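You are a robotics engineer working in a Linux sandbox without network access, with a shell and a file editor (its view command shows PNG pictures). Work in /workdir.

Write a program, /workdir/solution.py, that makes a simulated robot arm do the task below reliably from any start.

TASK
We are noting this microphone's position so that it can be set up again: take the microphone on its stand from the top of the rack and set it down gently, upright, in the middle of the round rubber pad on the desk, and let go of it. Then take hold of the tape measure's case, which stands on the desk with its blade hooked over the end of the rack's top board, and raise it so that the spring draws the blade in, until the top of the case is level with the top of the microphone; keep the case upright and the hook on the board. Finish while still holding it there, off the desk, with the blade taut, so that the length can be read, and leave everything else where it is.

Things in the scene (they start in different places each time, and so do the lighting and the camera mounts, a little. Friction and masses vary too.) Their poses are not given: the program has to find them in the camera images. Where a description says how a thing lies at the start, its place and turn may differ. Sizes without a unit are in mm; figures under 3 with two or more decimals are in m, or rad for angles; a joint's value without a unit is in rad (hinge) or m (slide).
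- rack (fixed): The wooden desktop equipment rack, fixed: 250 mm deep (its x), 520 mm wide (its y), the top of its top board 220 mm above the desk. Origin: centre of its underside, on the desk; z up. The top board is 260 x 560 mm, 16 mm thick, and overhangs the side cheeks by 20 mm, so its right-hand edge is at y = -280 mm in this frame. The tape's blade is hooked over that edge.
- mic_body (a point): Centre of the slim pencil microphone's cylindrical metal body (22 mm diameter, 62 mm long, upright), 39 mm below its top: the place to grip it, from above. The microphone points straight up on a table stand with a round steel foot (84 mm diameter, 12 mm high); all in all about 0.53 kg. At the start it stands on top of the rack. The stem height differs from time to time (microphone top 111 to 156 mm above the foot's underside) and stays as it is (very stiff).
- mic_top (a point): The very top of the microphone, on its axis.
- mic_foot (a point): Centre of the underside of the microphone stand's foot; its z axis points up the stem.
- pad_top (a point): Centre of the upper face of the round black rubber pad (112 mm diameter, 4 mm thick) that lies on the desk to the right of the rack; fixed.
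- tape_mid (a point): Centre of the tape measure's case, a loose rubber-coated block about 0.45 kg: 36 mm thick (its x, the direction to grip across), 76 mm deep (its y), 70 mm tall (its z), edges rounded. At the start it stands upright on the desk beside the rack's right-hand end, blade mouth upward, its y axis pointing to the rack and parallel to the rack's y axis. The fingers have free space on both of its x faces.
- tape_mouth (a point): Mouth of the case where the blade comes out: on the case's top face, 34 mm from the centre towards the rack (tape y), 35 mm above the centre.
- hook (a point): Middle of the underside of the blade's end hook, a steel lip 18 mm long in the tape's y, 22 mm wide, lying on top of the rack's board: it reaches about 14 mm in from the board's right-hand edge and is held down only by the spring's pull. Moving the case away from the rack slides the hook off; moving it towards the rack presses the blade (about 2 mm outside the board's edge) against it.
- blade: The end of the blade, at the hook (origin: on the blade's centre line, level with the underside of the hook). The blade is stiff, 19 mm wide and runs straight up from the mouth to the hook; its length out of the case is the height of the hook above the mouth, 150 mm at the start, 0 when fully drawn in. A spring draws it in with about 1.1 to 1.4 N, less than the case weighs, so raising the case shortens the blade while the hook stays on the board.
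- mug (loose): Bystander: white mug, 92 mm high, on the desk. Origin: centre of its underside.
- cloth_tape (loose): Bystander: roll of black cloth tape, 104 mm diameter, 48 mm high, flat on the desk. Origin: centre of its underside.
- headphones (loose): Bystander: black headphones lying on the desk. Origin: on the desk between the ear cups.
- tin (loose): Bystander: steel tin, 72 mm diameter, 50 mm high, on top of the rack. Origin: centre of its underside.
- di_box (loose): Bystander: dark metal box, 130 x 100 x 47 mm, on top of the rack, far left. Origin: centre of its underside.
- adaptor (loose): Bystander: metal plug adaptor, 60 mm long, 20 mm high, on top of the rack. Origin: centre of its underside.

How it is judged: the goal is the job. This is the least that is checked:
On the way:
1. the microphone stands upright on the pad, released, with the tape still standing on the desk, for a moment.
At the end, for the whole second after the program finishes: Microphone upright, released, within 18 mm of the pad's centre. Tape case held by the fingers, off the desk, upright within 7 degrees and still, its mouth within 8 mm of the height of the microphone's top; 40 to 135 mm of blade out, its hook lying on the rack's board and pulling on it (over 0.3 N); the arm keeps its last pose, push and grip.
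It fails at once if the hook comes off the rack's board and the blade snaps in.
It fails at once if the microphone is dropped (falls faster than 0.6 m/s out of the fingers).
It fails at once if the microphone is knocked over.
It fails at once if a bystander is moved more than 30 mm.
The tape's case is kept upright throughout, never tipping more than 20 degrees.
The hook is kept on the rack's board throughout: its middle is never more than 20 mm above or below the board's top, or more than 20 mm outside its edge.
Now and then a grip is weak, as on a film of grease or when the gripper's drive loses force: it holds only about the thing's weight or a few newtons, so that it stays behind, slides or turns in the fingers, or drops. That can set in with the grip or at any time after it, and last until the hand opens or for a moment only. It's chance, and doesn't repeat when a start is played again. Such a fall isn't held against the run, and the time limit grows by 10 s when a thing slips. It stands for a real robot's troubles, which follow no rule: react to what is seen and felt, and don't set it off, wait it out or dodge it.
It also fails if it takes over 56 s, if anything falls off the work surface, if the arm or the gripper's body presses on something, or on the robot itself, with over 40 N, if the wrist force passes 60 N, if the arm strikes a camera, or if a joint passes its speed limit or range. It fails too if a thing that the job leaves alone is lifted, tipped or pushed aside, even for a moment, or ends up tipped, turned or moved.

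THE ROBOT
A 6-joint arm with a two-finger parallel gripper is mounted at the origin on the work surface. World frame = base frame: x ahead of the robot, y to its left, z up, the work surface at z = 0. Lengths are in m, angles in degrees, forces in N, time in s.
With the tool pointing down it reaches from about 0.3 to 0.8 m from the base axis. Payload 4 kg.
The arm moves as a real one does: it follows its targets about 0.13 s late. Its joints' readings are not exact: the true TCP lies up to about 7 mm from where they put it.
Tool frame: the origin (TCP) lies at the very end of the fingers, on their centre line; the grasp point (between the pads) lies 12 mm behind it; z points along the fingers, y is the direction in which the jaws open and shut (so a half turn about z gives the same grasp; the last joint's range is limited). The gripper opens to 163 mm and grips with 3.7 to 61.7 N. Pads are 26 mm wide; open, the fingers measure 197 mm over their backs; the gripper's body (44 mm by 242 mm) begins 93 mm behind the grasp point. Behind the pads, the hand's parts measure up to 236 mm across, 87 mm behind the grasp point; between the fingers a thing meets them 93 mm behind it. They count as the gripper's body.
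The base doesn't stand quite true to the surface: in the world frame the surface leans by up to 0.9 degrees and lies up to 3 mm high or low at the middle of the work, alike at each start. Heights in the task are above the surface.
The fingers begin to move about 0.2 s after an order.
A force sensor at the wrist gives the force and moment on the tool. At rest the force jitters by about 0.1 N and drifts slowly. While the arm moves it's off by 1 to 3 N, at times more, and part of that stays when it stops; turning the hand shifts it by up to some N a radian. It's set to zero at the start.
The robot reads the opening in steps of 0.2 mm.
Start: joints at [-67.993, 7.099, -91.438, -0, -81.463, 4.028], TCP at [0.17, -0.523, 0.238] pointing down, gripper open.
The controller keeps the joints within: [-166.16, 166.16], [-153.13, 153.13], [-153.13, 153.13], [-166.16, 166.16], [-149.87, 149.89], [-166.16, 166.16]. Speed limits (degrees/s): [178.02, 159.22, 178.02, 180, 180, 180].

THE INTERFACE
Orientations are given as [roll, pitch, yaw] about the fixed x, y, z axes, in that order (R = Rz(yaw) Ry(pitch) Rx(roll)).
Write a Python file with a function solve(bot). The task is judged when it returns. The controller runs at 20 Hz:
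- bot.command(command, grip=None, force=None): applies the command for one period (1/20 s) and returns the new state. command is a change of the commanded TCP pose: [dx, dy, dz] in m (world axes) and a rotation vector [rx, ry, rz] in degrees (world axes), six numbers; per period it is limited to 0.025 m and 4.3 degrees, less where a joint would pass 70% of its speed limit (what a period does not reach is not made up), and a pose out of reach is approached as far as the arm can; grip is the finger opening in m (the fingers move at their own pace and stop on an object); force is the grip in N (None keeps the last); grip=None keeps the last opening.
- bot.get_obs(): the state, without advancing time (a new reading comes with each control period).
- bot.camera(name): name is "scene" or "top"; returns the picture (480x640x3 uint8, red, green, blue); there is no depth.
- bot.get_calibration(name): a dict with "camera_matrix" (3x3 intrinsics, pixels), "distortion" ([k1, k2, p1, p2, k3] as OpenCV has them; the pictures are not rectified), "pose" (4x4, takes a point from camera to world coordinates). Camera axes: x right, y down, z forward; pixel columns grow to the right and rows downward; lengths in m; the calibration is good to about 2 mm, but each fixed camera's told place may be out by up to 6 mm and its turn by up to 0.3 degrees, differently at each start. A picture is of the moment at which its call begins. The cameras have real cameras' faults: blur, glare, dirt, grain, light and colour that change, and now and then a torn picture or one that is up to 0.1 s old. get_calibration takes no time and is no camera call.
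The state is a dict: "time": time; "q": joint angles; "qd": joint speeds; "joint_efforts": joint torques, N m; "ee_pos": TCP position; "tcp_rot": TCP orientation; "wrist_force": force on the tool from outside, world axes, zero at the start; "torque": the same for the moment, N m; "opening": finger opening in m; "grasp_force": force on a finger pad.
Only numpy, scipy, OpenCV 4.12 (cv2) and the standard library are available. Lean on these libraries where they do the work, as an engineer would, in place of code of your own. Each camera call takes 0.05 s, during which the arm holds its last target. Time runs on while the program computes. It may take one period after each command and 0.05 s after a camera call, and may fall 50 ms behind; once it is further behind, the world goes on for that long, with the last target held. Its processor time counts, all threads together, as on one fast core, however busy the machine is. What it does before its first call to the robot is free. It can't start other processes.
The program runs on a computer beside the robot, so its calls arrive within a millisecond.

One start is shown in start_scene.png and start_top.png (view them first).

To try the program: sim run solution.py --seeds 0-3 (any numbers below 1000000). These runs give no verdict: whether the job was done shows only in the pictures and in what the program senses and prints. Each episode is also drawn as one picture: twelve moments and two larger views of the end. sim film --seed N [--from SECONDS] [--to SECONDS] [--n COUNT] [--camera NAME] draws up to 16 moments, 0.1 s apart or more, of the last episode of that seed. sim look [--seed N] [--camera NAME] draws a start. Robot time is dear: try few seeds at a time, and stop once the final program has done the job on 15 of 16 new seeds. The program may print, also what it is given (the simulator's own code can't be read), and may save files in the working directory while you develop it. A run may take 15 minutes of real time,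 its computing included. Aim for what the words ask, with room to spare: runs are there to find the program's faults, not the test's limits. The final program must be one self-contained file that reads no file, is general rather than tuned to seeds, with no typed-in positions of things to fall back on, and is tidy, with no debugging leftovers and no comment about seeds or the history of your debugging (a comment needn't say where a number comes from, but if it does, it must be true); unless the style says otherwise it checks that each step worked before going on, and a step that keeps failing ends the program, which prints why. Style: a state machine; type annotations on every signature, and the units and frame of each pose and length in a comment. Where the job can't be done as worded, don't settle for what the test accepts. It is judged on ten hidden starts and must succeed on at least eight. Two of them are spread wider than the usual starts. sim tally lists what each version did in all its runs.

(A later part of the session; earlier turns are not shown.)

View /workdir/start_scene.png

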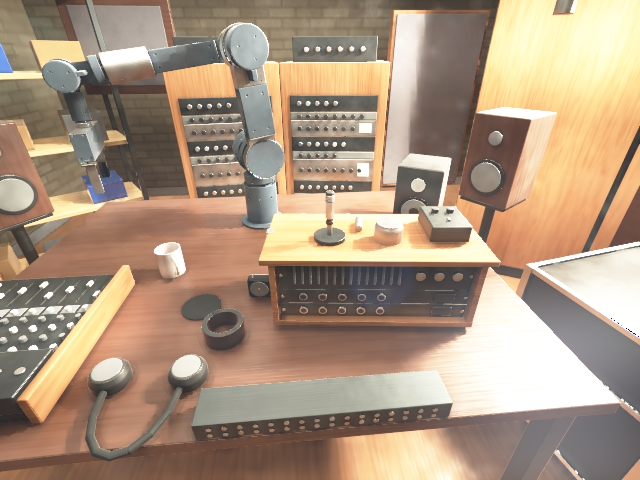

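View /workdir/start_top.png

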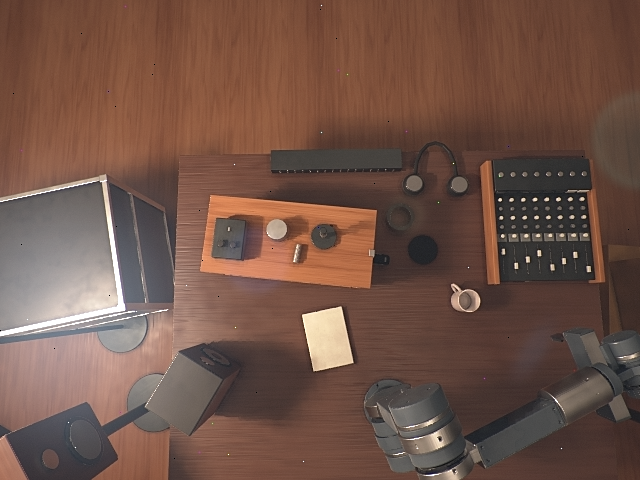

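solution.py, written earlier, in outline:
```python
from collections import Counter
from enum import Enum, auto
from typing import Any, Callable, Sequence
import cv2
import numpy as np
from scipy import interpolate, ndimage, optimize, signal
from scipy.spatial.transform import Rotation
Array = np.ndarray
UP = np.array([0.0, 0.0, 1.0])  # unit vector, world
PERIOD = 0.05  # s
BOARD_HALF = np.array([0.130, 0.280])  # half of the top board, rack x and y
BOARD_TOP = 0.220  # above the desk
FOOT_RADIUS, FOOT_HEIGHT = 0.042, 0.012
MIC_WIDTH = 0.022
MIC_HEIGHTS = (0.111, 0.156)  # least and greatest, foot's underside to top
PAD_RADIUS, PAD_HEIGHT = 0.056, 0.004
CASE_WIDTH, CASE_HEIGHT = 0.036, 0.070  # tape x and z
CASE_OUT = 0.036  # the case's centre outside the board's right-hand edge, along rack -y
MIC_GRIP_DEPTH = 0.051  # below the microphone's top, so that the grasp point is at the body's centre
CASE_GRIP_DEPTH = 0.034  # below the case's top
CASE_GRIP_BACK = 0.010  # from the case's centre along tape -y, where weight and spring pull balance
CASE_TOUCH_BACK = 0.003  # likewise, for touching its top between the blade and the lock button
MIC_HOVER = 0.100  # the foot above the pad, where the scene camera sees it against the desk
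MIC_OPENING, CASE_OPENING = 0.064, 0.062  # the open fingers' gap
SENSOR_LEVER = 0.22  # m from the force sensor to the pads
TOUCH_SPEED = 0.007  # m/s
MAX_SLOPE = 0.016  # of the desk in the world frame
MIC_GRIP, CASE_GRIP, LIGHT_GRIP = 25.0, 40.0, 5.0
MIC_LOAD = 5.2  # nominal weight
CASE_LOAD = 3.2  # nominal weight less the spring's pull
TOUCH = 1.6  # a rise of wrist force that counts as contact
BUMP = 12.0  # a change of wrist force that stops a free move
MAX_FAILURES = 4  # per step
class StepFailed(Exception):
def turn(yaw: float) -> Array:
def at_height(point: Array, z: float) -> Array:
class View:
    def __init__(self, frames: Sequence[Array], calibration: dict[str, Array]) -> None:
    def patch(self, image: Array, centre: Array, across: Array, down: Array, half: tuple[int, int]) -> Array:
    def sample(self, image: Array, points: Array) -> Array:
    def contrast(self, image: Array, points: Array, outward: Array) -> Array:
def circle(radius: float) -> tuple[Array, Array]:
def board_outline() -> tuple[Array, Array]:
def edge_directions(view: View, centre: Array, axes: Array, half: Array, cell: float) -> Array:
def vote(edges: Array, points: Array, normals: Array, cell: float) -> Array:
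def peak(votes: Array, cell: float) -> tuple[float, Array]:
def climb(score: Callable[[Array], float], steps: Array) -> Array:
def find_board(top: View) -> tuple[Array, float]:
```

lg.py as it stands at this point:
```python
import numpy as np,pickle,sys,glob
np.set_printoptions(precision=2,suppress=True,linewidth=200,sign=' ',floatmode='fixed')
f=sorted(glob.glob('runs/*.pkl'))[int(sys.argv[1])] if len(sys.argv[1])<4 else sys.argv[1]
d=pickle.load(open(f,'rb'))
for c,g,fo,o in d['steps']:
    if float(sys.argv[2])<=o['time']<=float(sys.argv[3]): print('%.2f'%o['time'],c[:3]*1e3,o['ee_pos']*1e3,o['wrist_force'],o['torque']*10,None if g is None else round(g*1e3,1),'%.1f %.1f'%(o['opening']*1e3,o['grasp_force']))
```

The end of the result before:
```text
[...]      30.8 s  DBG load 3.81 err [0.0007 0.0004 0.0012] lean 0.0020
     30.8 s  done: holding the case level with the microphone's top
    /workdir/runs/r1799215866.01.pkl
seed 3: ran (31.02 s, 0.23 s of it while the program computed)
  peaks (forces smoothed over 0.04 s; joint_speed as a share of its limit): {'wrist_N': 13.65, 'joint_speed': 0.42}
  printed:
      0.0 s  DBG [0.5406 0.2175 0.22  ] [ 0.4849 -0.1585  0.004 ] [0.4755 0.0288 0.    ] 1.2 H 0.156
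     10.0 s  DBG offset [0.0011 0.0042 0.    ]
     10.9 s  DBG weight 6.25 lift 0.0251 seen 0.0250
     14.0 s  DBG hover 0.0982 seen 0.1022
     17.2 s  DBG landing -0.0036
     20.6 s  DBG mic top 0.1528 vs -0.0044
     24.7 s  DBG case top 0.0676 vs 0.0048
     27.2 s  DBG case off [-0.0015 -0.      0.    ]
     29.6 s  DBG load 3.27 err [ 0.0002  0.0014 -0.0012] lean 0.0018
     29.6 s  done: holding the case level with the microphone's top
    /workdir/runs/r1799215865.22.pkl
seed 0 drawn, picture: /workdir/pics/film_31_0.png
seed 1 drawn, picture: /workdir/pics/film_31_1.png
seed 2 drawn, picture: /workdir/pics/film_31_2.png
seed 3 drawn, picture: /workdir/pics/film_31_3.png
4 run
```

```bash
cd /workdir; cat > v5.py <<'E'
from solution import *
import glob,pickle,sys
def groups(d):
    G=[]
    for n,o,im in d['pics']:
        if G and G[-1][0]==n and o['time']-G[-1][3]<.15: G[-1][2].append(im);G[-1][3]=o['time']
        else: G.append([n,o,[im],o['time']])
    return G
if __name__=='__main__':
  R=[]
  for f in sorted(glob.glob('runs/*.pkl'))[-4:]:
    d=pickle.load(open(f,'rb'));row=[]
    for n,o,ims,t in groups(d)[2:6]:
        v=View(ims,d['cal'][n]);p=o['ee_pos']-.02*UP
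        row.append(v.patch(v.rgb,p,.0005*sideways(v,p),-.0005*UP,(220,200)))
    R.append(np.hstack(row))
  cv2.imwrite('a.png',np.vstack(R)[...,::-1].astype(np.uint8))
E
python3 v5.py; python3 lg.py runs/r1799215860.43.pkl 23.8 31
```

View /workdir/a.png

View /workdir/pics/film_31_3.png

```text
23.83 [-0.00 -0.00 -0.35] [ 497.77  157.02   70.33] [ 0.31 -0.10  0.19] [-0.11  0.17 -0.11] None 0.5 0.0
23.88 [-0.00 -0.00 -0.35] [ 497.77  157.03   69.98] [ 0.21  0.30  0.09] [ 0.08  0.04  0.03] None 0.5 0.0
23.93 [-0.00 -0.00 -0.35] [ 497.77  157.03   69.62] [ 0.25  0.04  0.02] [-0.23 -0.22  0.18] None 0.5 0.0
23.98 [-0.00 -0.00 -0.35] [ 497.77  157.03   69.28] [ 0.39  0.59  0.19] [ 0.01 -0.10  0.19] None 0.5 0.0
24.03 [-0.00 -0.00 -0.35] [ 497.77  157.03   68.93] [ 0.43  0.25  0.06] [ 0.04 -0.05 -0.17] None 0.5 0.0
24.08 [-0.00 -0.00 -0.35] [ 497.79  157.03   68.65] [-0.97 -0.05  5.42] [-0.16  3.00 -0.07] None 0.5 2.8
24.13 [ 0.00  0.00  5.70] [ 497.81  157.01   68.60] [-2.03  1.09 10.39] [ 2.81  5.62 -0.03] None 0.5 5.2
24.18 [ 0.00  0.00  0.00] [ 497.80  157.00   68.62] [-1.46  1.22  7.87] [ 2.84  4.15 -0.17] None 0.5 3.9
24.23 [ 0.00  0.00  0.00] [ 497.52  156.88   68.88] [ 0.01  0.18 -0.25] [-0.08 -0.19 -0.06] None 0.5 0.0
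24.28 [ 0.00  0.00  0.00] [ 496.78  156.59   69.41] [ 0.22 -0.27  0.08] [ 0.09  0.14  0.09] None 0.5 0.0
24.33 [ 0.00  0.00  0.00] [ 496.38  156.42   69.99] [ 0.09 -0.54  0.06] [-0.23  0.03  0.01] 62.0 0.5 0.0
24.38 [ 0.00  0.00  0.00] [ 496.30  156.39   70.51] [-0.08  0.12 -0.20] [ 0.00 -0.03  0.02] 62.0 0.5 0.0
24.43 [ 0.00  0.00  0.00] [ 496.27  156.38   70.91] [-0.04  0.07 -0.09] [ 0.02  0.07  0.02] 62.0 0.5 0.0
24.48 [ 0.00  0.00  0.00] [ 496.24  156.37   71.21] [ 0.21  0.22 -0.27] [ 0.06  0.02 -0.10] 62.0 0.5 0.0
24.53 [ 0.00  0.00  0.00] [ 496.38  156.42   71.55] [ 0.01  0.38 -0.51] [ 0.05  0.10 -0.11] 62.0 4.7 0.0
24.58 [ 0.00  0.00  0.00] [ 496.72  156.44   71.97] [ 0.05  0.24 -0.30] [-0.06  0.00  0.15] 62.0 12.7 0.0
24.63 [ 0.00  0.00  0.00] [ 497.06  156.56   72.36] [-0.07  0.26 -0.43] [-0.07 -0.04 -0.02] 62.0 21.7 0.0
24.68 [ 0.00  0.00  0.00] [ 497.33  156.66   72.68] [ 0.25  0.36 -0.04] [-0.07 -0.11 -0.00] 62.0 31.5 0.0
24.73 [ 0.00  0.00  0.00] [ 497.51  156.74   72.91] [ 0.38  0.48 -0.05] [-0.07 -0.09  0.12] 62.0 41.3 0.0
24.78 [ 0.00  0.00  0.00] [ 497.61  156.77   73.06] [ 0.17  0.45 -0.28] [-0.03 -0.05  0.08] 62.0 51.0 0.0
24.83 [ 0.00  0.00  0.00] [ 497.66  156.80   73.15] [-0.03  0.32 -0.12] [-0.07  0.08 -0.05] 62.0 58.1 0.0
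24.88 [ 0.00  0.00  0.00] [ 497.68  156.81   73.22] [ 0.06  0.07 -0.03] [ 0.05 -0.12  0.13] 62.0 60.6 0.0
24.93 [ 0.01 -0.09 -0.52] [ 497.71  156.82   73.26] [ 0.06  0.25 -0.04] [-0.02  0.01 -0.01] None 61.5 0.0
24.98 [ 0.04 -0.33 -1.82] [ 497.72  156.82   73.27] [ 0.06  0.22 -0.17] [-0.11  0.01  0.03] None 61.9 0.0
25.03 [ 0.07 -0.61 -3.33] [ 497.72  156.82   73.26] [ 0.13  0.17 -0.09] [-0.05 -0.09 -0.09] None 61.9 0.0
25.08 [ 0.09 -0.79 -4.34] [ 498.12  156.98   73.15] [ 0.13  0.21  0.85] [-0.10  0.43 -0.08] None 61.9 0.0
25.13 [ 0.09 -0.82 -4.50] [ 499.77  157.64   72.21] [ 1.04  0.74  1.10] [ 0.15  0.07  0.02] None 62.1 0.0
25.18 [ 0.09 -0.82 -4.50] [ 501.04  158.09   69.56] [ 0.94  0.63  0.98] [ 0.30 -0.20 -0.11] None 62.1 0.0
25.23 [ 0.09 -0.82 -4.50] [ 501.03  157.59   65.04] [ 0.46 -0.02  1.38] [ 0.09 -0.19 -0.11] None 62.1 0.0
25.28 [ 0.09 -0.82 -4.50] [ 500.17  156.33   59.32] [ 0.40  0.22  0.63] [ 0.17  0.07 -0.05] None 62.1 0.0
25.33 [ 0.09 -0.79 -4.34] [ 499.11  154.77   53.27] [-0.32  0.34  0.04] [-0.09 -0.01  0.22] None 62.1 0.0
25.38 [ 0.07 -0.61 -3.33] [ 498.28  153.23   47.54] [-0.83  0.91 -0.51] [-0.19  0.05  0.03] None 62.1 0.0
25.43 [ 0.04 -0.33 -1.82] [ 497.80  151.91   42.56] [-0.41 -0.24  0.50] [-0.21 -0.00  0.02] None 62.1 0.0
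25.48 [ 0.01 -0.09 -0.52] [ 497.53  150.86   38.65] [-0.02 -0.37 -0.70] [-0.16  0.01  0.07] None 62.1 0.0
25.53 [ 0.00  0.00  0.00] [ 497.42  150.14   36.11] [ 0.16 -0.39 -1.21] [-0.14  0.09  0.05] None 62.1 0.0
25.58 [ 0.00  0.00  0.00] [ 497.54  149.81   34.97] [ 0.08  0.11 -0.38] [-0.24  0.06 -0.20] None 62.1 0.0
25.63 [ 0.00  0.00  0.00] [ 497.93  149.79   34.88] [ 0.29 -0.15  0.31] [-0.06 -0.10  0.04] None 62.1 0.0
25.68 [ 0.00  0.00  0.00] [ 498.14  149.82   34.87] [ 0.30  0.04  0.02] [-0.07 -0.09 -0.07] None 62.1 0.0
25.73 [ 0.00  0.00  0.00] [ 498.23  149.85   34.86] [ 0.35  0.05 -0.03] [-0.08 -0.03  0.17] 60.6 62.1 0.0
25.78 [ 0.00  0.00  0.00] [ 498.27  149.87   34.86] [ 0.17  0.22  0.05] [ 0.09 -0.06  0.01] 59.1 62.1 0.0
25.83 [ 0.00  0.00  0.00] [ 498.31  149.88   34.86] [ 0.23  0.13  0.18] [-0.03  0.06  0.17] 57.6 62.1 0.0
25.88 [ 0.00  0.00  0.00] [ 498.32  149.89   34.86] [ 0.25  0.20 -0.00] [-0.22  0.09 -0.09] 56.1 62.1 0.0
25.93 [ 0.00  0.00  0.00] [ 498.33  149.89   34.86] [ 0.16  0.34  0.20] [-0.15 -0.18  0.06] 54.6 61.0 0.0
25.98 [ 0.00  0.00  0.00] [ 498.34  149.90   34.86] [ 0.20  0.29  0.01] [-0.19 -0.02  0.16] 53.1 59.7 0.0
26.03 [ 0.00  0.00  0.00] [ 498.36  149.90   34.91] [ 0.20  0.14  0.17] [ 0.00 -0.08  0.01] 51.6 58.3 0.0
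26.08 [ 0.00  0.00  0.00] [ 498.42  149.93   35.02] [ 0.48  0.19  0.05] [-0.03  0.13 -0.06] 50.1 56.8 0.0
26.13 [ 0.00  0.00  0.00] [ 498.49  149.95   35.16] [-0.01  0.03 -0.20] [-0.04 -0.09 -0.13] 48.6 55.4 0.0
26.18 [ 0.00  0.00  0.00] [ 498.55  149.98   35.30] [ 0.13  0.21 -0.09] [ 0.09  0.02  0.08] 47.1 53.9 0.0
26.23 [ 0.00  0.00  0.00] [ 498.60  150.00   35.40] [ 0.31  0.05 -0.13] [-0.04  0.14  0.11] 45.6 52.3 0.0
26.28 [ 0.00  0.00  0.00] [ 498.63  150.01   35.46] [ 0.14  0.19 -0.13] [-0.04 -0.04 -0.16] 44.1 50.9 0.0
26.33 [ 0.00  0.00  0.00] [ 498.65  150.02   35.50] [ 0.27  0.21 -0.04] [ 0.04 -0.04 -0.02] 42.6 49.4 0.0
26.38 [ 0.00  0.00  0.00] [ 498.66  150.02   35.52] [ 0.04  0.22 -0.02] [ 0.02 -0.04  0.13] 41.1 48.0 0.0
26.43 [ 0.00  0.00  0.00] [ 498.67  150.01   35.52] [ 0.10  0.13 -0.24] [-0.03  0.06 -0.09] 39.6 46.3 0.0
26.48 [ 0.00  0.00  0.00] [ 498.58  149.90   35.48] [-4.09 -1.09  3.38] [-3.03  9.50 -0.13] 38.1 44.9 2.2
26.53 [-2.21 -0.24  0.00] [ 498.43  149.79   35.46] [-7.88 -1.51  8.37] [-3.21 18.00  0.01] None 43.4 4.0
26.58 [-2.21 -0.24  0.00] [ 498.01  149.64   35.43] [-4.69  1.80  4.16] [ 2.49 11.04 -0.13] None 42.0 2.4
26.63 [ 0.00  0.00  0.00] [ 497.08  149.26   35.36] [ 0.34  0.08  0.15] [-0.02 -0.25  0.15] 36.0 40.4 0.0
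26.68 [ 0.00  0.00  0.00] [ 495.94  148.82   35.31] [-0.02  0.11  0.16] [-0.08  0.06 -0.06] 34.0 38.9 0.0
26.73 [ 0.00  0.00  0.00] [ 494.82  148.39   35.40] [-0.60 -0.21  0.39] [-0.28  0.25  0.02] 32.0 38.4 0.0
26.78 [ 0.00  0.00  0.00] [ 494.36  148.21   35.62] [-0.12  0.01  0.13] [-0.09  0.12  0.07] 30.0 38.2 0.0
26.83 [ 0.00  0.00  0.00] [ 494.58  148.29   35.81] [ 1.59 -0.37 -0.73] [-1.07 -3.09 -0.12] 28.0 36.7 0.8
26.88 [ 0.00  0.00  0.00] [ 494.70  148.32   35.81] [ 0.64 -1.34  2.09] [-2.90  0.01 -0.29] 0.0 35.7 40.0
26.93 [ 0.00  0.00  0.00] [ 494.69  148.32   35.81] [ 0.61 -1.36  2.11] [-3.10  0.07 -0.08] None 35.7 40.0
26.98 [ 0.00  0.00  0.00] [ 494.69  148.32   35.81] [ 0.60 -1.31  2.12] [-3.08  0.02 -0.14] None 35.7 40.0
27.03 [ 0.00  0.00  0.00] [ 494.70  148.32   35.81] [ 0.57 -1.26  2.06] [-3.06  0.05 -0.04] None 35.7 40.0
27.23 [ 0.00 -0.01  0.45] [ 494.59  148.69   35.81] [ 1.56 -4.03  2.50] [-8.30 -2.02  0.33] None 35.7 40.0
27.28 [ 0.02 -0.04  1.50] [ 494.54  148.85   35.81] [ 1.33 -4.13  2.43] [-8.59 -1.90  0.16] None 35.7 40.0
27.33 [ 0.03 -0.06  2.51] [ 494.49  148.99   35.82] [ 2.32 -3.46  1.73] [-7.08 -3.58  0.02] None 35.7 40.0
27.38 [ 0.03 -0.07  2.85] [ 493.84  148.96   35.87] [ 0.71  0.56 -4.34] [ 0.07 -0.63 -0.01] None 35.7 40.0
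27.43 [ 0.03 -0.07  2.85] [ 492.41  148.60   36.68] [ 0.05  0.43 -4.78] [ 0.19  0.07 -0.21] None 35.7 40.0
27.48 [ 0.03 -0.07  2.85] [ 491.41  148.30   38.42] [-0.37  0.01 -4.80] [-0.00  0.59 -0.15] None 35.7 40.0
27.53 [ 0.03 -0.07  2.85] [ 491.40  148.30   41.29] [ 0.39 -0.33 -3.98] [-0.12  0.27 -0.05] None 35.7 40.0
27.58 [ 0.03 -0.07  2.85] [ 492.07  148.55   44.95] [-0.59  0.58 -4.12] [-0.11  0.18  0.14] None 35.7 40.0
27.63 [ 0.03 -0.07  2.85] [ 492.96  148.90   48.86] [ 0.18 -0.29 -4.60] [ 0.07 -0.05  0.11] None 35.7 40.0
27.68 [ 0.03 -0.07  2.85] [ 493.74  149.20   52.63] [ 0.22 -0.39 -2.92] [ 0.09  0.07  0.10] None 35.7 40.0
27.73 [ 0.03 -0.07  2.85] [ 494.21  149.38   56.04] [-0.35 -0.12 -4.36] [-0.09  0.16  0.19] None 35.7 40.0
27.78 [ 0.03 -0.07  2.85] [ 494.36  149.43   59.08] [-0.67  0.04 -3.63] [ 0.07  0.32  0.12] None 35.7 40.0
27.83 [ 0.03 -0.07  2.85] [ 494.32  149.42   61.88] [-0.02  0.07 -3.46] [-0.12  0.28  0.17] None 35.7 40.0
27.88 [ 0.03 -0.07  2.85] [ 494.24  149.38   64.58] [ 0.01 -0.29 -4.11] [-0.27  0.01  0.07] None 35.7 40.0
27.93 [ 0.03 -0.07  2.85] [ 494.19  149.36   67.31] [ 0.25 -0.06 -3.87] [-0.17  0.01 -0.03] None 35.7 40.0
27.98 [ 0.03 -0.07  2.85] [ 494.18  149.35   70.10] [ 0.43 -0.27 -4.45] [-0.04  0.11 -0.10] None 35.7 40.0
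28.03 [ 0.03 -0.07  2.85] [ 494.20  149.36   72.94] [ 0.50  0.44 -4.09] [-0.17  0.05  0.11] None 35.7 40.0
28.08 [ 0.03 -0.07  2.85] [ 494.23  149.37   75.82] [ 0.66 -0.10 -3.98] [-0.12  0.21  0.23] None 35.7 40.0
28.13 [ 0.03 -0.07  2.85] [ 494.27  149.38   78.72] [ 0.98  0.60 -3.62] [-0.23  0.03  0.11] None 35.7 40.0
28.18 [ 0.03 -0.07  2.85] [ 494.30  149.39   81.60] [-0.53  0.38 -4.05] [-0.15  0.24  0.18] None 35.7 40.0
28.23 [ 0.03 -0.07  2.85] [ 494.36  149.27   84.48] [ 0.34 -0.04 -4.20] [ 0.28  0.33  0.35] None 35.7 40.0
28.28 [ 0.03 -0.07  2.85] [ 494.44  149.06   87.34] [ 0.06 -0.52 -3.91] [-0.03  0.34  0.38] None 35.7 40.0
28.33 [ 0.03 -0.07  2.85] [ 494.54  148.81   90.20] [ 0.70 -0.14 -4.23] [-0.02  0.40  0.08] None 35.7 40.0
28.38 [ 0.03 -0.06  2.51] [ 494.63  148.56   93.05] [-0.05 -0.52 -4.16] [ 0.18  0.40  0.16] None 35.7 40.0
28.43 [ 0.02 -0.04  1.50] [ 494.75  148.35   95.85] [-0.20 -0.38 -4.48] [ 0.15  0.29  0.04] None 35.7 40.0
28.48 [ 0.00 -0.01  0.45] [ 494.95  148.21   98.40] [ 0.23  0.16 -3.56] [-0.06  0.40  0.24] None 35.7 40.0
28.53 [ 0.00  0.00  0.00] [ 495.23  148.17  100.37] [ 0.24  0.11 -2.97] [ 0.13  0.59  0.01] None 35.7 40.0
28.58 [ 0.00  0.00  0.00] [ 495.43  148.14  101.50] [ 0.02 -0.07 -3.57] [ 0.28  0.12  0.20] None 35.7 40.0
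28.63 [ 0.00  0.00  0.00] [ 495.40  148.06  101.82] [ 0.04  0.24 -4.02] [ 0.24  0.16  0.03] None 35.7 40.0
28.68 [ 0.00  0.00  0.00] [ 495.27  147.97  101.80] [ 0.20  0.52 -4.32] [ 0.22  0.13  0.05] None 35.7 40.0
28.73 [ 0.00  0.00  0.00] [ 495.21  147.92  101.80] [ 0.06  0.34 -4.39] [ 0.01  0.01 -0.07] None 35.7 40.0
28.78 [ 0.00  0.00  0.00] [ 495.18  147.90  101.80] [ 0.37  0.36 -4.37] [ 0.19  0.32 -0.11] None 35.7 40.0
28.83 [ 0.00  0.00  0.00] [ 495.17  147.88  101.80] [ 0.28  0.37 -4.40] [ 0.13  0.10 -0.17] None 35.7 40.0
28.88 [ 0.00  0.00  0.00] [ 495.16  147.88  101.80] [ 0.23  0.26 -4.29] [ 0.23  0.19 -0.18] None 35.7 40.0
```

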